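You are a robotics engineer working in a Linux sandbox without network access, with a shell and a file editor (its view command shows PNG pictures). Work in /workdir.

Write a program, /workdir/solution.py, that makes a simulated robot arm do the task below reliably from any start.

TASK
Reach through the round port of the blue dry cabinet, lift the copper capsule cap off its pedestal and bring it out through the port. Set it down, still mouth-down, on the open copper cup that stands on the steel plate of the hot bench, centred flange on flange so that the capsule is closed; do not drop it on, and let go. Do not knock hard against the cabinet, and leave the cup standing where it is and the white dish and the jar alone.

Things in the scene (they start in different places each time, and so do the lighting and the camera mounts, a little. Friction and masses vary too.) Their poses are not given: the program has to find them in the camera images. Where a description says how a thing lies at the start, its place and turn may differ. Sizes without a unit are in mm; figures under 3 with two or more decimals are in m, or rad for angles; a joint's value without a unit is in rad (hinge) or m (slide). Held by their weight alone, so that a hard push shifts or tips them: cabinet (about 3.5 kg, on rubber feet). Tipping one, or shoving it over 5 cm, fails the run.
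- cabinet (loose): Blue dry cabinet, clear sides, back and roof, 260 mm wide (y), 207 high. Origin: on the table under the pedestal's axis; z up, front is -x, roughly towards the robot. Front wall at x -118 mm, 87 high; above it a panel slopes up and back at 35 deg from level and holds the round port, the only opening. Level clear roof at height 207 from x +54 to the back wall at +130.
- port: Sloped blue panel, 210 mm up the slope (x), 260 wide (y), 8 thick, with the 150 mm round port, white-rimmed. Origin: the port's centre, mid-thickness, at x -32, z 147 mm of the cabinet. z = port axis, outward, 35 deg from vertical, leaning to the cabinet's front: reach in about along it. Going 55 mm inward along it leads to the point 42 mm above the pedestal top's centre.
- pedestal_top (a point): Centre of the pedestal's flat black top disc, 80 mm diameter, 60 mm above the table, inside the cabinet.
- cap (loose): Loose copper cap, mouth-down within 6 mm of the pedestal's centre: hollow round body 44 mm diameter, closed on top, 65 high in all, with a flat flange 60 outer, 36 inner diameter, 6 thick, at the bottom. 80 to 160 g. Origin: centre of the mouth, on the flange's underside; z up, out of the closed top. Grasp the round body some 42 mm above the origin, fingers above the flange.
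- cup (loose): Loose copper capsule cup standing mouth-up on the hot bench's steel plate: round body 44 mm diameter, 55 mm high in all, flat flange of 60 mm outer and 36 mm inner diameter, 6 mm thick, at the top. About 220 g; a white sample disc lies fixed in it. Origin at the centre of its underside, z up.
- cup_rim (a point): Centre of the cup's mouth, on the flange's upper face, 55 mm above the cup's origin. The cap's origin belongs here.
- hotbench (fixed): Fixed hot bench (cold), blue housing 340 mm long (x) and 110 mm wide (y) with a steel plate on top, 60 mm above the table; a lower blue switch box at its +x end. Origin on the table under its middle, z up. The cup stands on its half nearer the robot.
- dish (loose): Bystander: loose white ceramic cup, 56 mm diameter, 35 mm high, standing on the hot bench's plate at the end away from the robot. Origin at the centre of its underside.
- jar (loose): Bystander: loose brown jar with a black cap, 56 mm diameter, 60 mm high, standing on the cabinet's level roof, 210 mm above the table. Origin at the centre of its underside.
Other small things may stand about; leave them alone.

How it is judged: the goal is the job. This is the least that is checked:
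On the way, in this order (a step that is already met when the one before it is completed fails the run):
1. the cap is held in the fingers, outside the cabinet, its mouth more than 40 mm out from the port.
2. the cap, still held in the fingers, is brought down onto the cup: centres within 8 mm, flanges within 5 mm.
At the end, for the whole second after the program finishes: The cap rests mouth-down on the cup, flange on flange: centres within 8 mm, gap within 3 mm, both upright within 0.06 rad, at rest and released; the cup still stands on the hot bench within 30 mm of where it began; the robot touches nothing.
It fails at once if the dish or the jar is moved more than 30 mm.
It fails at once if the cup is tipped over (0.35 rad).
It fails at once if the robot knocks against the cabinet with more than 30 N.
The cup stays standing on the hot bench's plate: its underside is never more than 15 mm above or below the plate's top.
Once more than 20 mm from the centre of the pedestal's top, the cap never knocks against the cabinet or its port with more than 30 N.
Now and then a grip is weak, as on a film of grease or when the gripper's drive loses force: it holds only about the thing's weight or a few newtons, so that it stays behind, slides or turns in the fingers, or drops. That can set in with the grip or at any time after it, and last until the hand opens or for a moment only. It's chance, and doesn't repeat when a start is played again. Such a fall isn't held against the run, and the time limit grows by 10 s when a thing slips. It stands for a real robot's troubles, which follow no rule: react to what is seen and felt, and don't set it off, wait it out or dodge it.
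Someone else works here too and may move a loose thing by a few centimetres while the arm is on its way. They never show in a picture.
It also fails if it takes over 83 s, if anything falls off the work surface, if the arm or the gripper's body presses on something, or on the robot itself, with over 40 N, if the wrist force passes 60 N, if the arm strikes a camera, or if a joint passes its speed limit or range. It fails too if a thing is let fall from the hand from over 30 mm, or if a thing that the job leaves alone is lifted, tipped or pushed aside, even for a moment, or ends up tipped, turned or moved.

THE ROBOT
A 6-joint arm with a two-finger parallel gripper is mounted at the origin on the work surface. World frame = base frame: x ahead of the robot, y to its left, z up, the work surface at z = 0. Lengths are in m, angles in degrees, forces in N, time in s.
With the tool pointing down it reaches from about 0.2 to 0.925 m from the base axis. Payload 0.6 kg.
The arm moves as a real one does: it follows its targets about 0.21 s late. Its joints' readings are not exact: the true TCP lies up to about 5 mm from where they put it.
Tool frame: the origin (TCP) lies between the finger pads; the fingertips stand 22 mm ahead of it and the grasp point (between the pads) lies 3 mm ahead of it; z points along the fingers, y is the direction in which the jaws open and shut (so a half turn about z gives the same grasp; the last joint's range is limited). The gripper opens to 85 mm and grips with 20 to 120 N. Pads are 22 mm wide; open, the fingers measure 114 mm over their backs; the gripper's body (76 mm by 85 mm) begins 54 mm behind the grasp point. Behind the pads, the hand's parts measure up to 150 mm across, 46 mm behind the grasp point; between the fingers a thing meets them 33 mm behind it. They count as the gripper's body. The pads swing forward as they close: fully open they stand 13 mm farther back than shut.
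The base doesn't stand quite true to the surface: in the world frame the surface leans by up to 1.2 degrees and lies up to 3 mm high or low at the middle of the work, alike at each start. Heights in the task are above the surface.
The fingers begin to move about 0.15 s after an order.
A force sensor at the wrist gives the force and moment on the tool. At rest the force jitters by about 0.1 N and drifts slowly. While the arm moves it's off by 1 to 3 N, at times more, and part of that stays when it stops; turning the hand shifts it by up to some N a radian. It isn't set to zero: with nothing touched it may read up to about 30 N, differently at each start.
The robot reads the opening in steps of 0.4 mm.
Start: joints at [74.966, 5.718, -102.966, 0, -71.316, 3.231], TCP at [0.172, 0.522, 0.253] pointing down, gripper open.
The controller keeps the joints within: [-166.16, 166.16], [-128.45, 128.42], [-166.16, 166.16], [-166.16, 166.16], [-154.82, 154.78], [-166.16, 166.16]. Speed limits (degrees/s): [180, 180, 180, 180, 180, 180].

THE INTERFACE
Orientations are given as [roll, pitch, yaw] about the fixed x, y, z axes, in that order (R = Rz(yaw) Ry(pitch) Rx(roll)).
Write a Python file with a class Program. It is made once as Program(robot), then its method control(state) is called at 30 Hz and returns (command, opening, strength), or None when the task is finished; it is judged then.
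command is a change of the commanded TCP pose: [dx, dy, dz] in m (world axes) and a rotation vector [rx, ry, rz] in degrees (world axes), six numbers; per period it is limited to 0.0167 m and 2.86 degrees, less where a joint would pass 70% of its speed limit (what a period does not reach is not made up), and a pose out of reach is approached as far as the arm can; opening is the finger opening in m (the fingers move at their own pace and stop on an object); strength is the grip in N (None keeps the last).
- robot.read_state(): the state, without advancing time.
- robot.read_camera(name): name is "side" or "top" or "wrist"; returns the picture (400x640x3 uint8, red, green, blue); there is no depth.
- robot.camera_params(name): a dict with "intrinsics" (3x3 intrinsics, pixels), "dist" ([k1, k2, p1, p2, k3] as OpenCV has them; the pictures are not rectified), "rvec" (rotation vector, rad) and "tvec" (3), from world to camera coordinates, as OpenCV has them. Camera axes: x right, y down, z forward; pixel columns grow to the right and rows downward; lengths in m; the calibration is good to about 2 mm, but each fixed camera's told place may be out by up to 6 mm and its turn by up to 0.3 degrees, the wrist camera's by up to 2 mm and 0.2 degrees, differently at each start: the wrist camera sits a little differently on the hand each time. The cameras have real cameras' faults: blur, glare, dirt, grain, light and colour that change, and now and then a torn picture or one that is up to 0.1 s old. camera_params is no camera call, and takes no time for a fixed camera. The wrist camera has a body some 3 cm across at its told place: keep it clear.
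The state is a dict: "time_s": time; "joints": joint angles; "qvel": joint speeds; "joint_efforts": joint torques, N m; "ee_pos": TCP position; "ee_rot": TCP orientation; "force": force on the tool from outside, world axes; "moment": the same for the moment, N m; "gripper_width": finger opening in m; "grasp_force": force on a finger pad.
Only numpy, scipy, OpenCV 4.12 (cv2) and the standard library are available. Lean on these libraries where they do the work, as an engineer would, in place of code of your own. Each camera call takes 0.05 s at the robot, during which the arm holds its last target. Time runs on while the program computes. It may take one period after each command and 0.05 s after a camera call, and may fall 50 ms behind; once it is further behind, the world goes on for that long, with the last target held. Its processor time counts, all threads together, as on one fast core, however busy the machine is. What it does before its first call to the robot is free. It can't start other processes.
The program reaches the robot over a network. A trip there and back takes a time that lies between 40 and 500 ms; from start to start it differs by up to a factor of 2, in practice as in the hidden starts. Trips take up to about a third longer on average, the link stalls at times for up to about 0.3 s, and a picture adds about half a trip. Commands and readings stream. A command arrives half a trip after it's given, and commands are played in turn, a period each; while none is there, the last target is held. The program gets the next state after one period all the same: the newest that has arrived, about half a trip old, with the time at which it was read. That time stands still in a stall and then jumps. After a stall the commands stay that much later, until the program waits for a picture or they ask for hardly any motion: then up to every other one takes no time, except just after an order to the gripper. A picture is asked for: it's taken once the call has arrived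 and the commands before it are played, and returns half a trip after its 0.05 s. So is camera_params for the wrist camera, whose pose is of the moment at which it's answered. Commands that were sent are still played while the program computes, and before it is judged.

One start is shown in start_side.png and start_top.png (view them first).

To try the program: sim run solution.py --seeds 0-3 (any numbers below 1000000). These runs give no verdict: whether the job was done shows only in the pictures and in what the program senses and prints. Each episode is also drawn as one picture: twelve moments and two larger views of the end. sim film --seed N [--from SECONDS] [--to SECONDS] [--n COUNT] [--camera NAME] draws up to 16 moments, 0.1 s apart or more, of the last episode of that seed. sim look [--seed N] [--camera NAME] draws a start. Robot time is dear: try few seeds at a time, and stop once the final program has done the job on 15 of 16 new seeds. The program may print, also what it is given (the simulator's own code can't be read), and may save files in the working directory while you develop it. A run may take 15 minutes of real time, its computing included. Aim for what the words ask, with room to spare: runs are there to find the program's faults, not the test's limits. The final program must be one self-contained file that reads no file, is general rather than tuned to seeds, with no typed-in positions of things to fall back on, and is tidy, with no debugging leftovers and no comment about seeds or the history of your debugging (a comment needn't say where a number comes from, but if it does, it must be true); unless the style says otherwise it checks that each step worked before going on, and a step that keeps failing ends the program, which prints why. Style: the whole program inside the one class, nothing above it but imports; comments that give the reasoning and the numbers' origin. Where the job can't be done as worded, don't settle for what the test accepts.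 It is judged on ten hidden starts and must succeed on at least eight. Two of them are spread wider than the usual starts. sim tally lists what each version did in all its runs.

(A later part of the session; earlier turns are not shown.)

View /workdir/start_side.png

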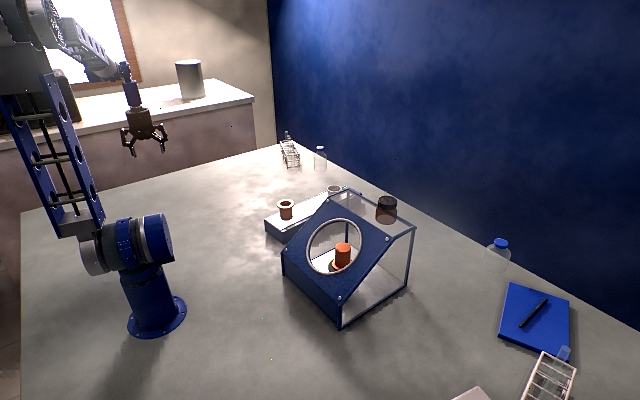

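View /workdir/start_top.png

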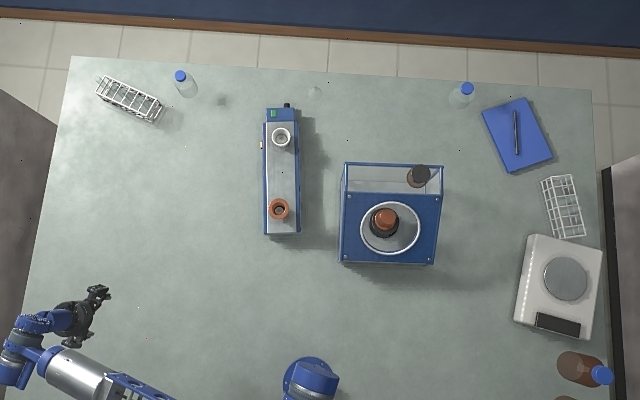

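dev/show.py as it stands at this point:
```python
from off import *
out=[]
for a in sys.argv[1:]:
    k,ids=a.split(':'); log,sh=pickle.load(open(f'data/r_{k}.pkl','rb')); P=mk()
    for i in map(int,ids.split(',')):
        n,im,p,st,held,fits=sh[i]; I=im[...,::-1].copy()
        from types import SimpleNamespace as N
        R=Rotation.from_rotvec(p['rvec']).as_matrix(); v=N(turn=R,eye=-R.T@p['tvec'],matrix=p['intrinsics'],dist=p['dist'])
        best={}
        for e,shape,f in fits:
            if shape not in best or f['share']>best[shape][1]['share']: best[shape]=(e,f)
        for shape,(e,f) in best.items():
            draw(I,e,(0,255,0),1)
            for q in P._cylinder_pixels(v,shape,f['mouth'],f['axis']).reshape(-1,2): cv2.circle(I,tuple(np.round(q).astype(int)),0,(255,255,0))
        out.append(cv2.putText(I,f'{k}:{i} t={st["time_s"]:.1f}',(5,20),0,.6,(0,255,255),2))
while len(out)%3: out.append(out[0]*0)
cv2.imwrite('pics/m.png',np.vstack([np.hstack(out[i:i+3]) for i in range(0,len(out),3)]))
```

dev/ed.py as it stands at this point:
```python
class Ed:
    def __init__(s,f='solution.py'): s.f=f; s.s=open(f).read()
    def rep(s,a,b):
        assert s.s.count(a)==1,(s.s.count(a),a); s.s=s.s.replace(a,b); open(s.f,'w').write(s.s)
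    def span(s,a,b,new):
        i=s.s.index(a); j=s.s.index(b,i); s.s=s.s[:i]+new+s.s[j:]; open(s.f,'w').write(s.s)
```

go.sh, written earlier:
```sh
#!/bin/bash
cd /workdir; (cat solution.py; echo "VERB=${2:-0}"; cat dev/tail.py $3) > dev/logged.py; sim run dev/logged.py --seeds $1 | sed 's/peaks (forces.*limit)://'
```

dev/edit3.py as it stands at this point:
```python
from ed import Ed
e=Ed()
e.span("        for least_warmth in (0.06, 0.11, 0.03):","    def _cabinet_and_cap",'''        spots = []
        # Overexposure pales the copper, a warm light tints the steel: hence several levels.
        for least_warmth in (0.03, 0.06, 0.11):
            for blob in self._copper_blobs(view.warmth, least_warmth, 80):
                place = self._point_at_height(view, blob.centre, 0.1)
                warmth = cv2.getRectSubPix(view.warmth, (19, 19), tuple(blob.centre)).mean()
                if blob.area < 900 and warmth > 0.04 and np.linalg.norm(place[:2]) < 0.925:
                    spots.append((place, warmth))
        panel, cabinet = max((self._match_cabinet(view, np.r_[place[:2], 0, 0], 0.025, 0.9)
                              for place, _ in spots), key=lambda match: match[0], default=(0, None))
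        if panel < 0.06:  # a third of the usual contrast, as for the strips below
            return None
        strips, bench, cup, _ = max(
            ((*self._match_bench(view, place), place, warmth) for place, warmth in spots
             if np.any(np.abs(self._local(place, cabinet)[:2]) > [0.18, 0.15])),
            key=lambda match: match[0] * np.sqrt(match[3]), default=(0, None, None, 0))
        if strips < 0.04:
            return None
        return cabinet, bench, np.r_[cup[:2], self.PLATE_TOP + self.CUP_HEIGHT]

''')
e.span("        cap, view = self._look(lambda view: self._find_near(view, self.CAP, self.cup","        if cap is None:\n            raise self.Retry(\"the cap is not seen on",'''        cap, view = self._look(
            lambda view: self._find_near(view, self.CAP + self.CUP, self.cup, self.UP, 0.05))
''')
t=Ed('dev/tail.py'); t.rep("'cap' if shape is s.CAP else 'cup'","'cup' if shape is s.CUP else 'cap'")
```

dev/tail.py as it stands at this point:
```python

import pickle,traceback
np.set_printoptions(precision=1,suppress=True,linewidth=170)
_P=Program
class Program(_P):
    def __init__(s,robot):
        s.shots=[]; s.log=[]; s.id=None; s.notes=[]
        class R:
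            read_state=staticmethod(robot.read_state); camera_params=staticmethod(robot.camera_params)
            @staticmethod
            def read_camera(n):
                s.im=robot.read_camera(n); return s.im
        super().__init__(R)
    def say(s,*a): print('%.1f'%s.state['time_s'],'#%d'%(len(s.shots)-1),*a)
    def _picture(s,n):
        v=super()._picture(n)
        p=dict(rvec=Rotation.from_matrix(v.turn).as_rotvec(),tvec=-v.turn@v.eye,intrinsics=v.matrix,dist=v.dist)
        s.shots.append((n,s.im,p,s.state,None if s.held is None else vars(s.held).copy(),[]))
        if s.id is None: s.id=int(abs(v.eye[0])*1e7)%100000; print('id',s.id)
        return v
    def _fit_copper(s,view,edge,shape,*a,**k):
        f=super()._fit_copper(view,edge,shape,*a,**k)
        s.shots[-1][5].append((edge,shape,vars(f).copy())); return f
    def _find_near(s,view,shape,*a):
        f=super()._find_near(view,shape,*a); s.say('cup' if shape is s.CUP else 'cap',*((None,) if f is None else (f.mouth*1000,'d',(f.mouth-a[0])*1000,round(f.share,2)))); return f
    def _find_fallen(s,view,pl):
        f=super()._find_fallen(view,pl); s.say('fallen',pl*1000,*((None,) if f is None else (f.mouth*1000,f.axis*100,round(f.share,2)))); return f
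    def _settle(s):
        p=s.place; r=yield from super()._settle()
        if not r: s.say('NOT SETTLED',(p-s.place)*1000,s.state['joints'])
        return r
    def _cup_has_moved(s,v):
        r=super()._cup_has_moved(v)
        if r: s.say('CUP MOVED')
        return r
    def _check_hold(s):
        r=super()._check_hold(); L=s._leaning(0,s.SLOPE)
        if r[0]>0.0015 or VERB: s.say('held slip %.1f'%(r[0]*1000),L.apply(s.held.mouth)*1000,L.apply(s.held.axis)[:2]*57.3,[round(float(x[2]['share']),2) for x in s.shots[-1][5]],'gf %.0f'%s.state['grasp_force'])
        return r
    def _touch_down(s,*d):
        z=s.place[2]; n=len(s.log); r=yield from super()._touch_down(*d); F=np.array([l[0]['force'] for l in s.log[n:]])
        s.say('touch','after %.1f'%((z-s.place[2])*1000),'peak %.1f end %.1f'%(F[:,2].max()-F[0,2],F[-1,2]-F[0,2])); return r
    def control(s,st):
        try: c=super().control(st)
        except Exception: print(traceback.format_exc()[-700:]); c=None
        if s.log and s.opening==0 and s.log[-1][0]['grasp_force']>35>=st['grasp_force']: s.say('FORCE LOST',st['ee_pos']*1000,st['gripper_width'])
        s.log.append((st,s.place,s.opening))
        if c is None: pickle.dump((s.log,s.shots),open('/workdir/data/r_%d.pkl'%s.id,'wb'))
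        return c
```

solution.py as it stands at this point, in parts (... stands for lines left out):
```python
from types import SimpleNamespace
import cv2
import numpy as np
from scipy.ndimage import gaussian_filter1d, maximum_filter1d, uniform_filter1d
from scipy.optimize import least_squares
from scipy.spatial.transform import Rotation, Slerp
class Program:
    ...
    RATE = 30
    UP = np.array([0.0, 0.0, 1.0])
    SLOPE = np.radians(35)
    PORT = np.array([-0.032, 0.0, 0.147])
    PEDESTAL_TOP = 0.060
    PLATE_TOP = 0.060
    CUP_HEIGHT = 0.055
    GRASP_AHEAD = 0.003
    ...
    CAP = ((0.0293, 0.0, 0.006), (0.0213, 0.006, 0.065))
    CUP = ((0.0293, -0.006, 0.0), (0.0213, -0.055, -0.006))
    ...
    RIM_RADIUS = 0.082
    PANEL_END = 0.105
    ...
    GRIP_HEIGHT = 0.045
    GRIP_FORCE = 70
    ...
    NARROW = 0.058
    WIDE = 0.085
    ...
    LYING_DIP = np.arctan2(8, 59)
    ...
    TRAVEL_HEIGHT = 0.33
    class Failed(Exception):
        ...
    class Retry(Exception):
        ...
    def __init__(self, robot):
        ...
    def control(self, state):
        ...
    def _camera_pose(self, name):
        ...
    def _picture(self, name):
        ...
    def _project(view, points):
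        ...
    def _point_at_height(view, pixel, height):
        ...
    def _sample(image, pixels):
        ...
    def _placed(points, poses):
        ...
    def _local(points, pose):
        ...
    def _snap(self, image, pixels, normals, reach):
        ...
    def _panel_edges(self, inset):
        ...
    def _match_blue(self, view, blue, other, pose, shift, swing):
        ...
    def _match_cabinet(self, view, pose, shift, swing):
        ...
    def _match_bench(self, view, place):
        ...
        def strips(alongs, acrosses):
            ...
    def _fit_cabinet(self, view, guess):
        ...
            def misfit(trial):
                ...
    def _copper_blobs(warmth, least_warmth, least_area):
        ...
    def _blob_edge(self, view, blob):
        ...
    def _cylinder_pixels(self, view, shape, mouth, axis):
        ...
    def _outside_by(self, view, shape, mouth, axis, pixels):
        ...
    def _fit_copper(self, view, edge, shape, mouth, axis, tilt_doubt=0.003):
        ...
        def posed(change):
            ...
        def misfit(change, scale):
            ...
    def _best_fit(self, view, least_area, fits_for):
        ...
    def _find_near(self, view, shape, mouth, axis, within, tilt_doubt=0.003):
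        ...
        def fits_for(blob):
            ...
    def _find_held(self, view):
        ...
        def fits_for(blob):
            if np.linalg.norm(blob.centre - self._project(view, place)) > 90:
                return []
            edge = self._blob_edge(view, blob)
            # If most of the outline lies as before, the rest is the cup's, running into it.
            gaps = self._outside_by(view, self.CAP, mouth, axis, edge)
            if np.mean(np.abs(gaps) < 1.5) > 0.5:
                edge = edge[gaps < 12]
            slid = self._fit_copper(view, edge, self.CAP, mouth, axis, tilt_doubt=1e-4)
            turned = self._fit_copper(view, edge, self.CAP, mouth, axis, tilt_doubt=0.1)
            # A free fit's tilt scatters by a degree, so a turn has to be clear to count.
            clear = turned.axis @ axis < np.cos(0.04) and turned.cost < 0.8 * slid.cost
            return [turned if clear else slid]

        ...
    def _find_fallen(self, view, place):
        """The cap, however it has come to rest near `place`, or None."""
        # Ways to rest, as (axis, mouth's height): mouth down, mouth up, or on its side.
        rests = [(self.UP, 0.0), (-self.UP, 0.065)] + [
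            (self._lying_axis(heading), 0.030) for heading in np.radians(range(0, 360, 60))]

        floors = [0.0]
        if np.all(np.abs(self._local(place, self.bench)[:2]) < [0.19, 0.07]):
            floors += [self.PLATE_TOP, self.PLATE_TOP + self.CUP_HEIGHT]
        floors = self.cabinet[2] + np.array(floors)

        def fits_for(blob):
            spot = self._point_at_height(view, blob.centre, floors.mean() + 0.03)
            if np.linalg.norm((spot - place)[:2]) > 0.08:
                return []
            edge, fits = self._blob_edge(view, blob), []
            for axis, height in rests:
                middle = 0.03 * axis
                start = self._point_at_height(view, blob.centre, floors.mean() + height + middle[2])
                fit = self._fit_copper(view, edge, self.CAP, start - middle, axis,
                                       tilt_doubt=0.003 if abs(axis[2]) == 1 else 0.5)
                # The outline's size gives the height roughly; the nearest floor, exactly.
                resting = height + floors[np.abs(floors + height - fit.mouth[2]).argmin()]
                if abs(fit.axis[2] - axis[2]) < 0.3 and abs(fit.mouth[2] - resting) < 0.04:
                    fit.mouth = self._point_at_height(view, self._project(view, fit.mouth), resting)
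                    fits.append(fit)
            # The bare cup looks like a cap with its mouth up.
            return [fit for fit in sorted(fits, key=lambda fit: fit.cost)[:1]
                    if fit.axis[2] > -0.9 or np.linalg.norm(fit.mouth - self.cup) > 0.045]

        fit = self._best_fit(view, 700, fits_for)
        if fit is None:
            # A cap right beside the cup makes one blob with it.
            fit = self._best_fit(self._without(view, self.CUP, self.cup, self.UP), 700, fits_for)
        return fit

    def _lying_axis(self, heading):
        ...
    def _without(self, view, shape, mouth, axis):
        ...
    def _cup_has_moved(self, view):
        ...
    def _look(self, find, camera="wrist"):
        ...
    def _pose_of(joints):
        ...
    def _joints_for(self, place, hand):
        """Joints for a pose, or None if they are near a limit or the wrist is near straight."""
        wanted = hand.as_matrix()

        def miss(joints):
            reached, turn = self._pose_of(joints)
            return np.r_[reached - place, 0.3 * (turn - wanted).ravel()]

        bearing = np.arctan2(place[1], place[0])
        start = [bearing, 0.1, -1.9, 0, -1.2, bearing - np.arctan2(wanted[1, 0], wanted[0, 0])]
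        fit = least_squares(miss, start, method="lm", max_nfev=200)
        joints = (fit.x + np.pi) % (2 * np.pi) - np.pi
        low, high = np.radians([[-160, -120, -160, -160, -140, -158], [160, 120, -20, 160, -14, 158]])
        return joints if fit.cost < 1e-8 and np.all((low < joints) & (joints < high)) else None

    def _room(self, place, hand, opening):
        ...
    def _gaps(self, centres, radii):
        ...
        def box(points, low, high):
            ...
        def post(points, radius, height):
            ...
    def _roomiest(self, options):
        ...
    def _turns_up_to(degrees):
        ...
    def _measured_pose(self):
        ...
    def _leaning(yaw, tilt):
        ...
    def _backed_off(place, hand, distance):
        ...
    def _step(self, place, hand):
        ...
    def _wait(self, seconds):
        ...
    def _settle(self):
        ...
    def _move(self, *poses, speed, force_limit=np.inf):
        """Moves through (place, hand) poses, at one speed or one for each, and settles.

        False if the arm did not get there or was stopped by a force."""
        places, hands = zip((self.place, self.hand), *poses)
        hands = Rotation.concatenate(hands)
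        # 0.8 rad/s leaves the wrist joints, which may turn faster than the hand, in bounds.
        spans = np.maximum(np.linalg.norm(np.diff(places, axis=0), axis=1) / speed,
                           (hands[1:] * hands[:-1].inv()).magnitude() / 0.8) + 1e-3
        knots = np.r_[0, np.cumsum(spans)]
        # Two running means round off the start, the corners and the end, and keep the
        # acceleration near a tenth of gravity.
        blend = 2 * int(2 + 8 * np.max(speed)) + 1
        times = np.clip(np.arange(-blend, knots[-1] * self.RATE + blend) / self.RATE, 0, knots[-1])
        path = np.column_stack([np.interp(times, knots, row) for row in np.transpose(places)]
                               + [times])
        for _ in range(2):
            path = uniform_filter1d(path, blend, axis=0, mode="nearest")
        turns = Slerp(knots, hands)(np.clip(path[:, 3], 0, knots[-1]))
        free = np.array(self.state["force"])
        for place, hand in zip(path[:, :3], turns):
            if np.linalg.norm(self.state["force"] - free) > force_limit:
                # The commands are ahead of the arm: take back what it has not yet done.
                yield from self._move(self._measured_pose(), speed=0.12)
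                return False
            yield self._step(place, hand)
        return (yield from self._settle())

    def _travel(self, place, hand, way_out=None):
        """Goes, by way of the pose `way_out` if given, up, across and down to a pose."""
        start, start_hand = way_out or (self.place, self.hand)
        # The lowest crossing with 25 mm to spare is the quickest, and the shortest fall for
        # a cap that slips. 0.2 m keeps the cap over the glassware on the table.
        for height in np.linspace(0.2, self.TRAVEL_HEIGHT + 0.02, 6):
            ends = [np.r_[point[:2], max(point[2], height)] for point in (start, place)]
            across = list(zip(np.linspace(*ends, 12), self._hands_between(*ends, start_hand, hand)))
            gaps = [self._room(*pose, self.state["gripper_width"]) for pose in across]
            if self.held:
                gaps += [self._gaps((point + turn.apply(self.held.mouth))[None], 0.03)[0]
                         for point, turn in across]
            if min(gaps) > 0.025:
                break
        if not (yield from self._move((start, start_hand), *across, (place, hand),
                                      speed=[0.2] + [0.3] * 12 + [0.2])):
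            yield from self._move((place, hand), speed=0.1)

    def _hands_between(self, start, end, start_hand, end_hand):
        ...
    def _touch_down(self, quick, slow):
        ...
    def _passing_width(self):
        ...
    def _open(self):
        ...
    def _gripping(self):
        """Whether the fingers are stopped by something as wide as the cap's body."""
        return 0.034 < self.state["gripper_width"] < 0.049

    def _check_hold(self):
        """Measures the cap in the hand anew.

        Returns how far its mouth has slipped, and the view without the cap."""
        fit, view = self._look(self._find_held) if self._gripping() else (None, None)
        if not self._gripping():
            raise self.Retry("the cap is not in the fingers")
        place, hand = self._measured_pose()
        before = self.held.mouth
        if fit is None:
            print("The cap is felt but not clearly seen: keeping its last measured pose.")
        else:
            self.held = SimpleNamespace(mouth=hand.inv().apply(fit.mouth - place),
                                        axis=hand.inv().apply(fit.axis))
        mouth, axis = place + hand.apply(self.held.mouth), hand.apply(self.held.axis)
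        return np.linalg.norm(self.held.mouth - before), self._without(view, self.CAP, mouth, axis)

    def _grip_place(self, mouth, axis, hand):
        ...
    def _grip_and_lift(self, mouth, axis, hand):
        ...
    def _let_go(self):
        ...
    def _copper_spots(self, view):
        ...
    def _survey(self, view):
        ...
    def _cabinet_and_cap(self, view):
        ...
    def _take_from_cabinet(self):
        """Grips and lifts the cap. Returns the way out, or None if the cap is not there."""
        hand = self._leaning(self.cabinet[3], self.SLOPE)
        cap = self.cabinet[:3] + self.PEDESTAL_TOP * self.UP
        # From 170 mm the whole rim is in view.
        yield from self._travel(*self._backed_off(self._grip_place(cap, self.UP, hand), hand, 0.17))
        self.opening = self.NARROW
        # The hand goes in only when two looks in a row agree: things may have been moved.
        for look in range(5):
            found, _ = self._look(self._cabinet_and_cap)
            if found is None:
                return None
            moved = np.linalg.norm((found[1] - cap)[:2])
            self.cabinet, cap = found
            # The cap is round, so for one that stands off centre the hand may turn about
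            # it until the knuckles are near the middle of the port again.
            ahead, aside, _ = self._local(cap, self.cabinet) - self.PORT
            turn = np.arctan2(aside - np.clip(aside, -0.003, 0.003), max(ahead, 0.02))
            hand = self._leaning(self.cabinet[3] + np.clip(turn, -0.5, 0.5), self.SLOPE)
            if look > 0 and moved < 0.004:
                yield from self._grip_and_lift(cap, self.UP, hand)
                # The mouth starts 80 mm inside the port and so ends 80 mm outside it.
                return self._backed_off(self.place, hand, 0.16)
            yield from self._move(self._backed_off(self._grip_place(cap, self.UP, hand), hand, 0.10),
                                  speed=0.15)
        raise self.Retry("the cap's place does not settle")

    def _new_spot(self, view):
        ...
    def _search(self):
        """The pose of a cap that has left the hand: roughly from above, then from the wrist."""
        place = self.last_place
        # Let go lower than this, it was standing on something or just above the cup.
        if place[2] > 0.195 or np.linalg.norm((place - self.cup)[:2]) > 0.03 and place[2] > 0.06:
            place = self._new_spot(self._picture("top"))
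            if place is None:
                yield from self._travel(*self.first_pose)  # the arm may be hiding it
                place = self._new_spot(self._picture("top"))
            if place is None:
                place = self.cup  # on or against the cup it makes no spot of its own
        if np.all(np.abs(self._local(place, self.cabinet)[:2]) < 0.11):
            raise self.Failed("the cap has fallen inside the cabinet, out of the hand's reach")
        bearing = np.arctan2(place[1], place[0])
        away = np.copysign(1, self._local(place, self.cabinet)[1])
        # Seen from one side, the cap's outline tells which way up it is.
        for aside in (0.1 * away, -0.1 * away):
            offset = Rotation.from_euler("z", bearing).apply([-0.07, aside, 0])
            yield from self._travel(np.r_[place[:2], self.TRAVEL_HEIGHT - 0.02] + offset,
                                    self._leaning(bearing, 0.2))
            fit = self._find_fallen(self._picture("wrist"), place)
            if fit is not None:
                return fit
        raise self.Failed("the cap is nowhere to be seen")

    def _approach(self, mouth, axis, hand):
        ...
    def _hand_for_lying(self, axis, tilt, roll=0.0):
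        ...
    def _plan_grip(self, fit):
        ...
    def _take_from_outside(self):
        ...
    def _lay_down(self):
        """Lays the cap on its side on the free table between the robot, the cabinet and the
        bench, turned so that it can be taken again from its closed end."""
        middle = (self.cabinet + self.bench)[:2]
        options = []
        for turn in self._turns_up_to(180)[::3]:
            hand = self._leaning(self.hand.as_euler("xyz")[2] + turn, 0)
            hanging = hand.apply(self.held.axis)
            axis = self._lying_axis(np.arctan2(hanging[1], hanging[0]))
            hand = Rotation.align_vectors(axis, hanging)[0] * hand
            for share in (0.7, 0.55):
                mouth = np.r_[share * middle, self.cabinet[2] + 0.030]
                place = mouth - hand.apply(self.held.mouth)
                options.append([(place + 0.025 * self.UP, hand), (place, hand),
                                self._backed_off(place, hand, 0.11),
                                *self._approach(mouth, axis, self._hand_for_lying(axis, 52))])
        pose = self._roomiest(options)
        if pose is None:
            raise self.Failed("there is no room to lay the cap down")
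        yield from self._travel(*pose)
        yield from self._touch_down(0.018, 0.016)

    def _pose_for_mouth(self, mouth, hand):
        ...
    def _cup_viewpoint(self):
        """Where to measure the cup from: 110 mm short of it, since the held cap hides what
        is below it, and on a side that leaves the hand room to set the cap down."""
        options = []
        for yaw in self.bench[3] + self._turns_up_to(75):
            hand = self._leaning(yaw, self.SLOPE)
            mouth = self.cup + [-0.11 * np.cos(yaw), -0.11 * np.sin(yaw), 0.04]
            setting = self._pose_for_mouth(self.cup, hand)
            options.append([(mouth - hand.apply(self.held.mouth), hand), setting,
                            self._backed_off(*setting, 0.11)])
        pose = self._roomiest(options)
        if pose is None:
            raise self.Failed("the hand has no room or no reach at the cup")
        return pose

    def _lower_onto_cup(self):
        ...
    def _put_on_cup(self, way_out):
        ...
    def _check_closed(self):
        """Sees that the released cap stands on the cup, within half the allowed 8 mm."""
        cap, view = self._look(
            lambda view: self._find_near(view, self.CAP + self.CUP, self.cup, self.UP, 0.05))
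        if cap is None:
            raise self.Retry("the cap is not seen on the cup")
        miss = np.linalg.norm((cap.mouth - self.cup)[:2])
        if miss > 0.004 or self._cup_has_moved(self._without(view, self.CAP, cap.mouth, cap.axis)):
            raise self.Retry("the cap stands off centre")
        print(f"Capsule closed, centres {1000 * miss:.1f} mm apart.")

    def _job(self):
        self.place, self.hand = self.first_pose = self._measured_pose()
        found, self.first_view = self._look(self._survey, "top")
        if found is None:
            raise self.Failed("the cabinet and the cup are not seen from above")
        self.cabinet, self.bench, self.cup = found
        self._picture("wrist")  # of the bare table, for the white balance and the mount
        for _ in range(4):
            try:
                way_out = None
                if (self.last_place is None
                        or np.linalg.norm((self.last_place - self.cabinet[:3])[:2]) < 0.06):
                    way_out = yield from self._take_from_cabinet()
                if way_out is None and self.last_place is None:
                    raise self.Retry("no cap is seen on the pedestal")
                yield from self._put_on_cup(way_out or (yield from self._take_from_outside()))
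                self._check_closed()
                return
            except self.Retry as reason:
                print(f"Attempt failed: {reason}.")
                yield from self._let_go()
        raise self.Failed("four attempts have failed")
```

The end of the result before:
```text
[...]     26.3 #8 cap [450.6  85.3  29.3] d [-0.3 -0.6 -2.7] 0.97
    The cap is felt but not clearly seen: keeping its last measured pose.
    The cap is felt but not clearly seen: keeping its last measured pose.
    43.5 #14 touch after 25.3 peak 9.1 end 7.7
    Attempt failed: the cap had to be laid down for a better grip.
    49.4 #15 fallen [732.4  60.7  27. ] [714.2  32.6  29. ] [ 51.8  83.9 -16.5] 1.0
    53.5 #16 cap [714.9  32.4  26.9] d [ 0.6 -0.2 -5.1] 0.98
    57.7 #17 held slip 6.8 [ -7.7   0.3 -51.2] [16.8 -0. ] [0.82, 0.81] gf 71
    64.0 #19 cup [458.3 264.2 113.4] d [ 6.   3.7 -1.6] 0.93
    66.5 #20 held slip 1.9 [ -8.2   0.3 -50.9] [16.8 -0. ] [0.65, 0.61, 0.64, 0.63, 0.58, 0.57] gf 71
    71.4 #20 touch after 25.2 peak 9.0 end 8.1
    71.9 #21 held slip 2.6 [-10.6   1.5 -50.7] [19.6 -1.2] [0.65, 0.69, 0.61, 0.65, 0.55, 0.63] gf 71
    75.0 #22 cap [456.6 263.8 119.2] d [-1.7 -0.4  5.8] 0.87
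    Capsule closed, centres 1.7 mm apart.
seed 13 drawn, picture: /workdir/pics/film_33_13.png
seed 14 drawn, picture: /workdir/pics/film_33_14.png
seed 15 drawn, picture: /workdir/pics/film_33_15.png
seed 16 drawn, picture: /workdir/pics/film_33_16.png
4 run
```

```bash
cd /workdir; python3 dev/show.py 55666:6,7 22881:9,10,13,16 21194:9,17,21
```

View /workdir/pics/m.png

```text
Traceback (most recent call last):
  File "/workdir/dev/show.py", line 6, in <module>
    n,im,p,st,held,fits=sh[i]; I=im[...,::-1].copy()
                        ~~^^^
IndexError: list index out of range
```

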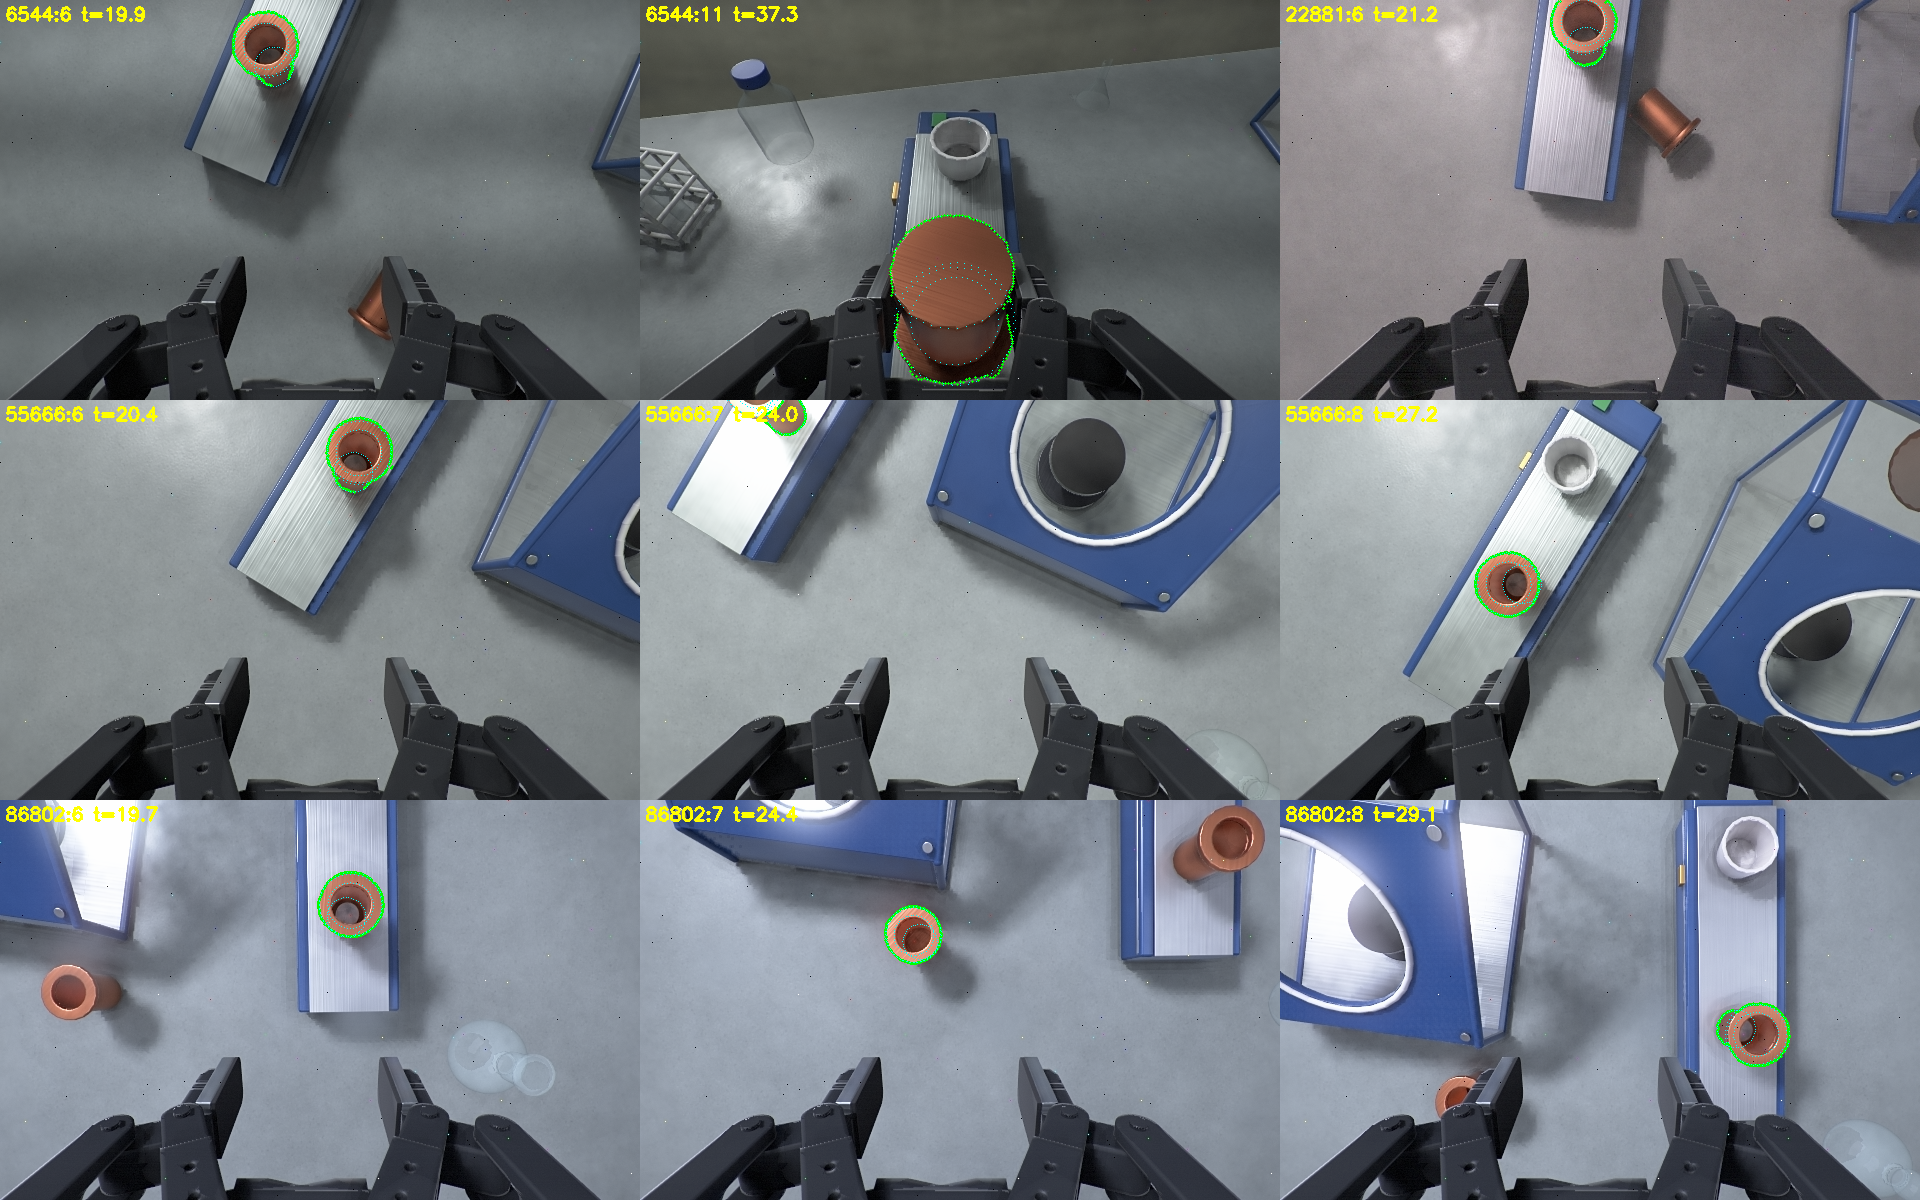

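```bash
cd /workdir; python3 dev/show.py 55666:6,7 21194:6,9,17,21
```

View /workdir/pics/m.png

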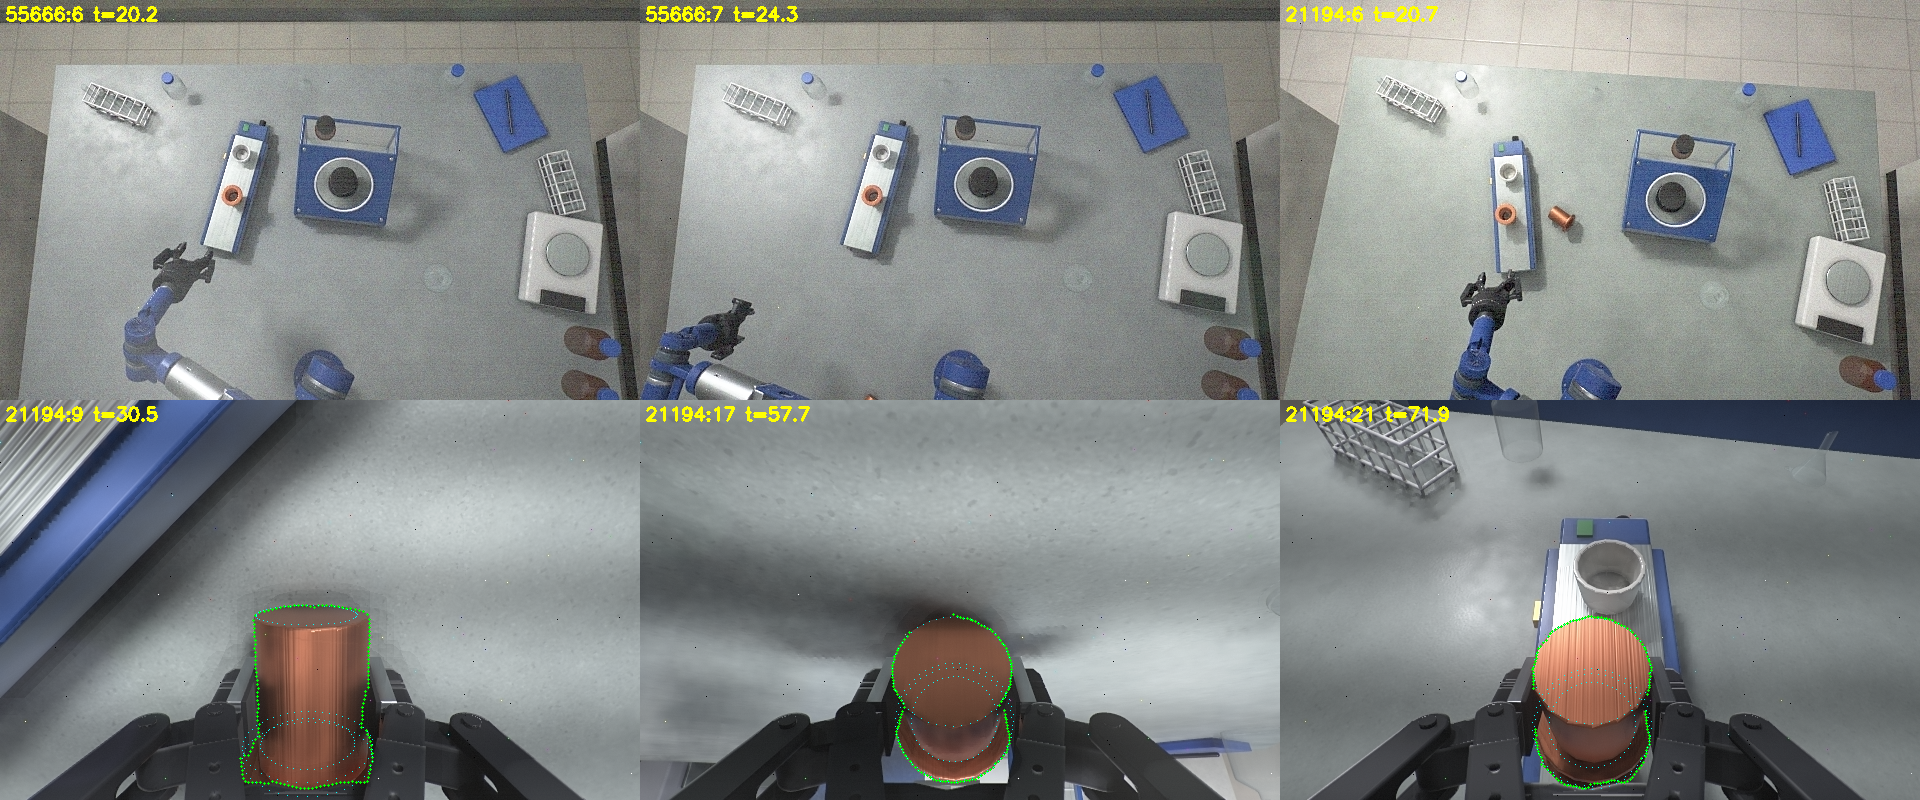

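```bash
cd /workdir; cat > dev/edit5.py <<'E'
from ed import Ed
e=Ed()
e.rep("middle = (self.cabinet + self.bench)[:2]\n","middle = (self.cabinet + self.bench)[:2] / 2\n")
e.rep("for share in (0.7, 0.55)","for share in (0.7, 0.58, 0.85)")
e.rep('''as the cap's body."""
        return 0.034 < self.state["gripper_width"] < 0.049''','''as the gripped part."""
        return 0.009 < self._passing_width() - self.state["gripper_width"] < 0.024''')
e.rep("[[-160, -120, -160, -160, -140, -158], [160, 120, -20, 160, -14, 158]])","[[-160, -120, -162, -100, -140, -158],\n                                [160, 120, -20, 100, -14, 158]])")
e.rep("        return (yield from self._settle())\n",'''        if (yield from self._settle()):
            return True
        # Near a straight wrist the joints' speed limit can cut a move short: finish it slowly.
        return np.max(speed) > 0.05 and (yield from self._move(poses[-1], speed=0.05, force_limit=8))
''')
e.rep('''        if not (yield from self._move((start, start_hand), *across, (place, hand),
                                      speed=[0.2] + [0.3] * 12 + [0.2])):
            yield from self._move((place, hand), speed=0.1)
''','''        if not (yield from self._move((start, start_hand), *across, (place, hand),
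                                      speed=[0.2] + [0.3] * 12 + [0.2])):
            raise self.Failed("the arm does not get to where it is sent")
''')
e.rep("0.2 m keeps the cap over the glassware on the table.\n        for height in np.linspace(0.2,","At 0.215 m it still clears a flask, measured as 140 mm high.\n        for height in np.linspace(0.215,")
e.rep("-0.11 * np.sin(yaw), 0.04]","-0.11 * np.sin(yaw), 0.05]")
e.rep('''            edge = self._blob_edge(view, blob)
            # If most''','''            edge = self._blob_edge(view, blob)
            edge = edge[edge[:, 1] < 374]  # the palm hides the picture's last rows
            # If most''')
e.rep('''        fit, view = self._look(self._find_held) if self._gripping() else (None, None)
''','''        # In the makeshift grips for laying it down, the fingers hide too much of the cap.
        visible = self._gripping() and self.grip_height == self.GRIP_HEIGHT
        fit, view = self._look(self._find_held) if visible else (None, None)
''')
e.rep('''        if fit is None:
            print("The cap is felt but not clearly seen: keeping its last measured pose.")
        else:
''','''        if fit is not None:  # a cap that is felt but not seen keeps its last measured pose
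''')
e.rep('''        # Let go lower than this, it was standing on something or just above the cup.
        if place[2] > 0.195 or np.linalg.norm((place - self.cup)[:2]) > 0.03 and place[2] > 0.06:
''','''        # Last held at the table's level or just over the cup, it has not gone far.
        if place[2] > 0.07 and np.linalg.norm(place - self.cup) > 0.07:
''')
e.rep("self.cabinet[:3])[:2]) < 0.06):","self.cabinet[:3])[:2]) < 0.08):")
e.rep('print(f"Attempt failed: {reason}.")','print(f"Starting over: {reason}.")')
e.rep('''            hand = self._leaning(self.cabinet[3] + np.clip(turn, -0.5, 0.5), self.SLOPE)
''','''            # For one far to the front it comes in steeper, as far as the camera has room.
            tilt = np.clip(np.arctan2(ahead + 0.008, 0.042), np.radians(20), self.SLOPE)
            hand = self._leaning(self.cabinet[3] + np.clip(turn, -0.5, 0.5), tilt)
''')
t=Ed('dev/tail.py'); t.rep("if c is None: pickle","if c is None or 82.5<st['time_s']<82.6: pickle")
E
python3 dev/edit5.py
cat > dev/shift.py <<'E'
_Q=Program
class Program(_Q):
    """Test only: wrong first guesses, cap put back off centre, first placement 6 mm out."""
    k=0;m=0
    def _survey(s,v):
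        cab,b,cup=super()._survey(v); s.g=np.random.default_rng(s.id); a=s.g.uniform(0,6.28)
        return cab+[.035*np.cos(a),.035*np.sin(a),0,.08],b,cup+[s.g.choice([-.045,.045]),.01,0]
    def _take_from_cabinet(s):
        r=yield from super()._take_from_cabinet()
        if not s.k:
            s.k=1; a=s.g.uniform(0,6.28); s.say('TEST shift dir',round(np.degrees(a)))
            # move it as the hand would come for it, so that the test itself does not hit the port
            d=.022*np.array([np.cos(a),np.sin(a),0]); h=Rotation.from_euler('z',np.clip(np.arctan2(d[1],.032),-.5,.5))*s.hand
            yield from s._move((s.place+Rotation.from_euler('z',s.cabinet[3]).apply(d),h),speed=.02,force_limit=8)
            yield from s._touch_down(.008,.008); raise s.Retry('TEST')
        return r
    def _touch_down(s,q,w):
        if q==0.024 and not s.m:
            s.m=1; yield from s._move((s.place+[0,.006,0],s.hand),speed=.05)
        yield from super()._touch_down(q,w)
E
dev/go.sh 14-15 0 dev/drop.py; dev/go.sh 17-19 0 dev/shift.py
```

```text
seed 14: ran (32.23 s, 0.65 s of it while the program computed)
   {'wrist_N': 3.84, 'joint_speed': 0.44}
  printed:
    id 22881
    5.9 #2 cap [ 679.  -153.9   56.7] d [-0.2  2.5 -0.2] 1.0
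    8.1 #3 cap [ 678.7 -153.6   57.2] d [-0.3  2.4  0.3] 1.0
    15.6 #5 TEST DROP [561.4  26.7 233.6]
    16.3 #5 FORCE LOST [559.6  43.6 233.5] 0.061292000000000006
    Starting over: the cap is not in the fingers.
    23.6 #7 fallen [578.4 190.7 100. ] [581.1 167.3  26.9] [ 59.4  79.3 -13.4] 0.97
    26.7 #8 cap [579.7 167.8  27.7] d [-1.3  0.6 -2.1] 0.96
    side
        yield from self._grip_and_lift(mouth, axis, hand)
      File "/workdir/dev/logged.py", line 665, in _grip_and_lift
        self._check_hold()
        ~~~~~~~~~~~~~~~~^^
      File "/workdir/dev/logged.py", line 1003, in _check_hold
        r=super()._check_hold(); L=s._leaning(0,s.SLOPE)
      File "/workdir/dev/logged.py", line 644, in _check_hold
        return np.linalg.norm(self.held.mouth - before), self._without(view, self.CAP, mouth, axis)
                                                         ~~~~~~~~~~~~~^^^^^^^^^^^^^^^^^^^^^^^^^^^^^
      File "/workdir/dev/logged.py", line 394, in _without
        warmth = view.warmth.copy()
                 ^^^^^^^^^^^
    AttributeError: 'NoneType' object has no attribute 'warmth'
seed 15: ran (30.87 s, 0.86 s of it while the program computed)
   {'wrist_N': 5.81, 'joint_speed': 0.64}
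  printed:
    id 86802
    4.9 #2 cap [608.5 174.4  60.1] d [ 4.2  1.7 -1.6] 1.0
    7.1 #3 cap [607.7 174.7  61.7] d [3.1 1.7 0.2] 1.0
    11.3 #4 held slip 1.5 [  2.1   1.5 -47.6] [ 0. -0.] [0.84, 0.91] gf 72
    14.5 #5 TEST DROP [447.8  54.5 238.2]
    14.9 #5 FORCE LOST [455.8  70.6 241.2] 0.044576000000000005
    Starting over: the cap is not in the fingers.
    21.9 #7 fallen [367.1 110.4 100. ] [371.7 109.7  66.5] [  -0.     0.4 -100. ] 0.94
    25.5 #8 cap [373.2 110.2  67.4] d [1.5 0.5 0.9] 0.9
    side
        yield from self._grip_and_lift(mouth, axis, hand)
      File "/workdir/dev/logged.py", line 665, in _grip_and_lift
        self._check_hold()
        ~~~~~~~~~~~~~~~~^^
      File "/workdir/dev/logged.py", line 1003, in _check_hold
        r=super()._check_hold(); L=s._leaning(0,s.SLOPE)
      File "/workdir/dev/logged.py", line 644, in _check_hold
        return np.linalg.norm(self.held.mouth - before), self._without(view, self.CAP, mouth, axis)
                                                         ~~~~~~~~~~~~~^^^^^^^^^^^^^^^^^^^^^^^^^^^^^
      File "/workdir/dev/logged.py", line 394, in _without
        warmth = view.warmth.copy()
                 ^^^^^^^^^^^
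    AttributeError: 'NoneType' object has no attribute 'warmth'
seed 14 drawn, picture: /workdir/pics/film_35_14.png
seed 15 drawn, picture: /workdir/pics/film_35_15.png
2 run
seed 17: ran (71.66 s, 1.72 s of it while the program computed)
   {'wrist_N': 7.65, 'joint_speed': 0.53}
  printed:
    id 90278
    4.6 #2 cap [517.6 144.1  66.7] d [-5.1 -1.   2.2] 0.97
    6.6 #3 cap [517.7 144.4  65. ] d [-4.7 -1.2  1. ] 0.99
    12.2 #5 TEST shift dir 134
    17.3 #5 touch after 11.0 peak 9.3 end 4.8
    Starting over: TEST.
    21.9 #6 cap [502.7 161.   66.5] d [-20.1  15.7   2.3] 0.99
    24.3 #7 cap [503.3 161.3  65. ] d [-19.   16.1   0.9] 1.0
    28.2 #8 held slip 2.8 [ 10.4   0.3 -49.4] [-9.8 -0. ] [0.9, 0.91] gf 71
    33.0 #10 cup [ 499.1 -105.6  111.6] d [-36.4 -19.2  -3.4] 0.86
    34.9 #11 cup [ 498.2 -105.5  113.8] d [-1.   0.1  2.2] 0.91
    42.7 #12 touch after 28.6 peak 9.2 end 6.3
    45.8 #14 cap [ 495.9 -101.2  126. ] d [-2.3  4.3 12.2] 0.73
    Starting over: the cap stands off centre.
    50.0 #15 fallen [ 497.4 -100.2  165.8] [ 496.7 -104.1  119.2] [  0.1   0.2 100. ] 0.75
    53.0 #16 cap [ 495.6 -100.3  119.9] d [-1.1  3.8  0.7] 0.75
    57.2 #17 held slip 3.0 [  3.3   0.  -50. ] [ 0. -0.] [0.83, 0.86] gf 71
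    61.0 #19 cup [ 498.2 -105.5  113.7] d [ 0.  -0.  -0.1] 0.92
    67.0 #20 touch after 25.9 peak 9.1 end 5.7
    70.2 #22 cap [ 497.8 -105.8  115.7] d [-0.4 -0.2  2.1] 1.0
    Capsule closed, centres 0.5 mm apart.
seed 18: ran (73.18 s, 1.26 s of it while the program computed)
   {'wrist_N': 7.68, 'joint_speed': 0.56}
  printed:
    id 18792
    5.5 #2 cap [ 608.  -190.1   56.9] d [-3.1 -0.5 -1.4] 1.0
    7.8 #3 cap [ 607.1 -189.4   59. ] d [-3.6 -0.5  0.2] 1.0
    13.0 #5 TEST shift dir 306
    18.0 #5 touch after 11.3 peak 9.0 end 7.8
    Starting over: TEST.
    22.7 #6 cap [ 614.5 -211.8   58.6] d [  3.6 -22.4  -0.3] 1.0
    24.8 #7 cap [ 614.8 -211.    59.1] d [  3.3 -22.3   0.4] 1.0
    34.5 #10 cup [542.7 313.  115.9] d [ 47.2 -13.3   0.9] 0.89
    36.3 #11 cup [543.  312.7 115.5] d [ 0.3 -0.3 -0.4] 0.91
    43.5 #12 touch after 26.9 peak 7.2 end 6.3
    46.7 #14 cap [541.2 317.  120.8] d [-1.8  4.3  5.2] 0.71
    Starting over: the cap stands off centre.
    51.3 #15 fallen [541.8 319.7 166.5] [543.4 315.1 113.7] [  0.4   0.5 100. ] 0.9
    54.0 #16 cap [540.6 316.5 122. ] d [-2.9  1.4  8.2] 0.74
    58.0 #17 held slip 4.1 [  3.6  -0.5 -51.1] [ 0. -0.] [0.74, 0.87, 0.72, 0.85, 0.72, 0.87] gf 72
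    61.9 #19 cup [543.  312.9 115.6] d [-0.   0.2  0.1] 0.89
    68.6 #20 touch after 27.1 peak 7.0 end 6.9
    71.7 #22 cap [543.1 312.  117.1] d [ 0.1 -0.8  1.5] 0.99
    Capsule closed, centres 0.8 mm apart.
seed 19: ran (80.99 s, 1.12 s of it while the program computed)
   {'wrist_N': 7.18, 'joint_speed': 0.6}
  printed:
    id 47302
    5.9 #2 cap [ 666.8 -232.5   56.2] d [ 3.6  2.8 -0.8] 1.0
    8.1 #3 cap [ 666.5 -232.    57.1] d [3.2 2.9 0.3] 1.0
    13.5 #5 TEST shift dir 264
    18.5 #5 touch after 11.0 peak 7.9 end 5.4
    Starting over: TEST.
    23.3 #6 cap [ 658.9 -253.1   56.7] d [ -4.4 -17.7  -0.4] 1.0
    25.6 #7 cap [ 659.3 -253.2   56.2] d [ -4.2 -17.5  -0.8] 0.98
    31.1 #9 held slip 3.6 [  4.8   0.8 -47.2] [ 0. -0.] [0.78, 0.95] gf 74
    The grip is weak: setting the cap down to grip it again.
    33.5 #9 touch after 10.9 peak 5.1 end 5.1
    34.4 #10 cap [ 661.1 -253.9   56.8] d [ 1.9 -0.8 -0.2] 1.0
    41.6 #13 cup [552.2 152.1 113.6] d [ 44.7 -17.2  -1.4] 0.9
    43.4 #14 cup [551.8 152.2 114.3] d [-0.4  0.1  0.7] 0.88
    51.0 #15 touch after 28.3 peak 7.5 end 6.8
    54.3 #17 cap [550.5 156.6 118.1] d [-1.2  4.5  3.8] 0.75
    Starting over: the cap stands off centre.
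    58.6 #18 fallen [550.2 157.9 164.4] [550.6 155.5 112. ] [  0.5   0.4 100. ] 0.95
    61.1 #19 cap [550.6 156.6 117.7] d [-0.   1.1  5.7] 0.76
    65.2 #20 held slip 2.4 [  2.3   0.7 -49.7] [ 0. -0.] [0.81, 0.83] gf 72
    69.1 #22 cup [551.3 152.4 115. ] d [-0.5  0.2  0.7] 0.9
    76.4 #23 touch after 29.3 peak 7.5 end 5.6
    79.5 #25 cap [551.1 152.  115.6] d [-0.1 -0.4  0.6] 0.81
    Capsule closed, centres 0.4 mm apart.
seed 17 drawn, picture: /workdir/pics/film_38_17.png
seed 18 drawn, picture: /workdir/pics/film_38_18.png
seed 19 drawn, picture: /workdir/pics/film_38_19.png
3 run
```

```bash
cd /workdir; cat > dev/edit6.py <<'E'
from ed import Ed
e=Ed()
e.span("        # In the makeshift grips","        if not self._gripping():\n            raise self.Retry(\"the cap is not in",'''        # In the makeshift grips for laying it down, the fingers hide too much of the cap.
        if self._gripping() and self.grip_height == self.GRIP_HEIGHT:
            fit, view = self._look(self._find_held)
        else:
            fit, view = None, self._picture("wrist")
''')
e.rep("if miss > 0.004 or","if miss > 0.0035 or")
e.rep('''stands on the cup, within half the allowed 8 mm."""''','''stands on the cup, well within the allowed 8 mm.

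        The two are fitted as one, which shows about three quarters of a true offset."""''')
E
python3 dev/edit6.py
cat > dev/cupm.py <<'E'
_Q=Program
class Program(_Q):
    """Test only: the cup is 25 mm from where it was just measured."""
    k=0
    def _lower_onto_cup(s):
        if not s.k: s.k=1; s.cup=s.cup+[.025*(-1)**(s.id%2),0,0]; s.say('TEST',s.id%2)
        return (yield from super()._lower_onto_cup())
E
dev/go.sh 14-15 0 dev/drop.py; dev/go.sh 20-21 0 dev/cupm.py
```

```text
seed 14: ran (81.88 s, 1.17 s of it while the program computed)
   {'wrist_N': 10.29, 'joint_speed': 0.43}
  printed:
    id 22881
    5.9 #2 cap [ 678.9 -154.    57. ] d [-0.4  2.5  0.1] 1.0
    8.1 #3 cap [ 678.8 -153.6   57.1] d [-0.2  2.5  0.1] 1.0
    15.7 #5 TEST DROP [561.4  26.6 233.6]
    16.3 #5 FORCE LOST [563.2  14.2 235.3] 0.048158000000000006
    Starting over: the cap is not in the fingers.
    24.3 #8 fallen [578.8 190.5 100. ] [581.9 167.4  27. ] [ 59.5  79.4 -12.2] 0.96
    29.8 #9 cap [581.2 170.2  26.5] d [-0.7  2.8 -3.5] 0.91
    36.2 #10 cap [580.5 167.8  28.2] d [-0.7 -2.3 -1.8] 0.96
    49.0 #12 touch after 19.2 peak 11.0 end 10.0
    Starting over: the cap had to be laid down for a better grip.
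    54.2 #13 fallen [496.   64.9  30.9] [464.6  50.7  27. ] [91.8 38.3 -9.9] 1.0
    58.2 #14 cap [462.2  50.5  29.9] d [-2.4 -0.1 -0.1] 0.99
    62.7 #15 held slip 2.8 [ -8.8  -0.6 -45. ] [16.8 -0. ] [0.81, 0.8] gf 71
    69.1 #17 cup [647.2 293.2 112.1] d [ 8.3 -7.9 -2.9] 0.99
    76.5 #18 touch after 27.3 peak 8.0 end 8.0
    80.3 #20 cap [646.5 293.6 115. ] d [-0.7  0.3  2.9] 0.94
    Capsule closed, centres 0.7 mm apart.
seed 15: ran (54.84 s, 1.47 s of it while the program computed)
   {'wrist_N': 7.5, 'joint_speed': 0.64}
  printed:
    id 86802
    4.9 #2 cap [608.5 174.5  60.2] d [ 4.2  1.7 -1.6] 1.0
    7.1 #3 cap [607.6 174.7  61.8] d [3.2 1.7 0.1] 0.99
    11.3 #4 held slip 2.1 [  3.2   1.5 -47.5] [ 0. -0.] [0.86, 0.92] gf 5
    11.3 #4 FORCE LOST [606.4 175.3 109.7] 0.043382000000000004
    12.8 #5 held slip 11.7 [  5.1   1.6 -59. ] [ 0. -0.] [0.86, 0.92] gf 5
    The grip is weak: setting the cap down to grip it again.
    14.8 #5 touch after 12.0 peak 1.2 end 0.8
    15.6 #6 cap [615.1 174.3  61.8] d [ 7.4 -0.3  0. ] 0.96
    17.6 #7 held slip 1.6 [  2.5   1.4 -47.8] [ 0. -0.] [0.83, 0.93] gf 73
    20.7 #8 TEST DROP [452.9  55.4 238.4]
    21.1 #8 FORCE LOST [461.2  71.4 241.5] 0.044576000000000005
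    Starting over: the cap is not in the fingers.
    28.5 #11 fallen [293.2 125.4 100. ] [281.4 157.2  31.7] [ 41.8 -89.3 -16.8] 0.76
    33.3 #12 cap [286.3 157.7  33.2] d [ 5.   0.6 -1.6] 1.0
    37.5 #13 held slip 3.6 [ -8.4   1.6 -44.4] [16.8 -0. ] [0.73, 0.72, 0.66, 0.64, 0.55, 0.54] gf 70
    43.6 #15 cup [ 445.5 -193.4  113.3] d [ 0.5 -3.9 -1.7] 0.91
    50.2 #16 touch after 28.0 peak 8.7 end 6.6
    53.4 #18 cap [ 445.  -193.1  114.4] d [-0.5  0.3  1.1] 0.8
    Capsule closed, centres 0.6 mm apart.
seed 14 drawn, picture: /workdir/pics/film_40_14.png
seed 15 drawn, picture: /workdir/pics/film_40_15.png
2 run
seed 20: ran (36.85 s, 0.87 s of it while the program computed)
   {'wrist_N': 6.62, 'joint_speed': 0.33}
  printed:
    id 36476
    5.7 #2 cap [ 510.4 -147.3   61.2] d [-1.6  1.5  0.7] 1.0
    8.1 #3 cap [ 510.8 -147.    61.3] d [-1.2  1.6  0.6] 1.0
    18.6 #6 cup [599.6 257.4 113.6] d [ 2.9  1.7 -1.4] 0.94
    18.6 #6 TEST 0
    21.2 #7 held slip 3.9 [ -0.9   1.3 -48.8] [ 3.6 -1.5] [0.87, 0.88] gf 71
    21.2 #7 CUP MOVED
    25.1 #10 cup [600.3 257.6 112.3] d [-24.3   0.2  -1.3] 0.78
    31.8 #11 touch after 24.5 peak 7.5 end 7.5
    32.3 #12 held slip 2.9 [ -1.4   1.3 -47.4] [ 3.6 -1.5] [0.85, 0.95] gf 71
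    35.3 #13 cap [598.8 256.1 120.3] d [-1.4 -1.5  8. ] 0.94
    Capsule closed, centres 2.1 mm apart.
seed 21: ran (31.87 s, 0.53 s of it while the program computed)
   {'wrist_N': 7.3, 'joint_speed': 0.45}
  printed:
    id 28518
    4.9 #2 cap [615.3 195.1  62.2] d [-0.3 -2.1  0.4] 1.0
    6.9 #3 cap [615.2 195.4  62.3] d [-0.1 -1.9  0.8] 1.0
    16.8 #6 cup [ 585.6 -252.   110.4] d [ -5.1 -10.5  -4.6] 0.98
    16.8 #6 TEST 0
    19.2 #7 CUP MOVED
    21.3 #8 cup [ 586.  -251.7  109.6] d [-24.6   0.3  -0.8] 0.97
    27.3 #9 touch after 25.3 peak 8.9 end 7.1
    30.4 #11 cap [ 585.8 -252.1  112.8] d [-0.2 -0.4  3.2] 0.98
    Capsule closed, centres 0.5 mm apart.
seed 20 drawn, picture: /workdir/pics/film_42_20.png
seed 21 drawn, picture: /workdir/pics/film_42_21.png
2 run
```

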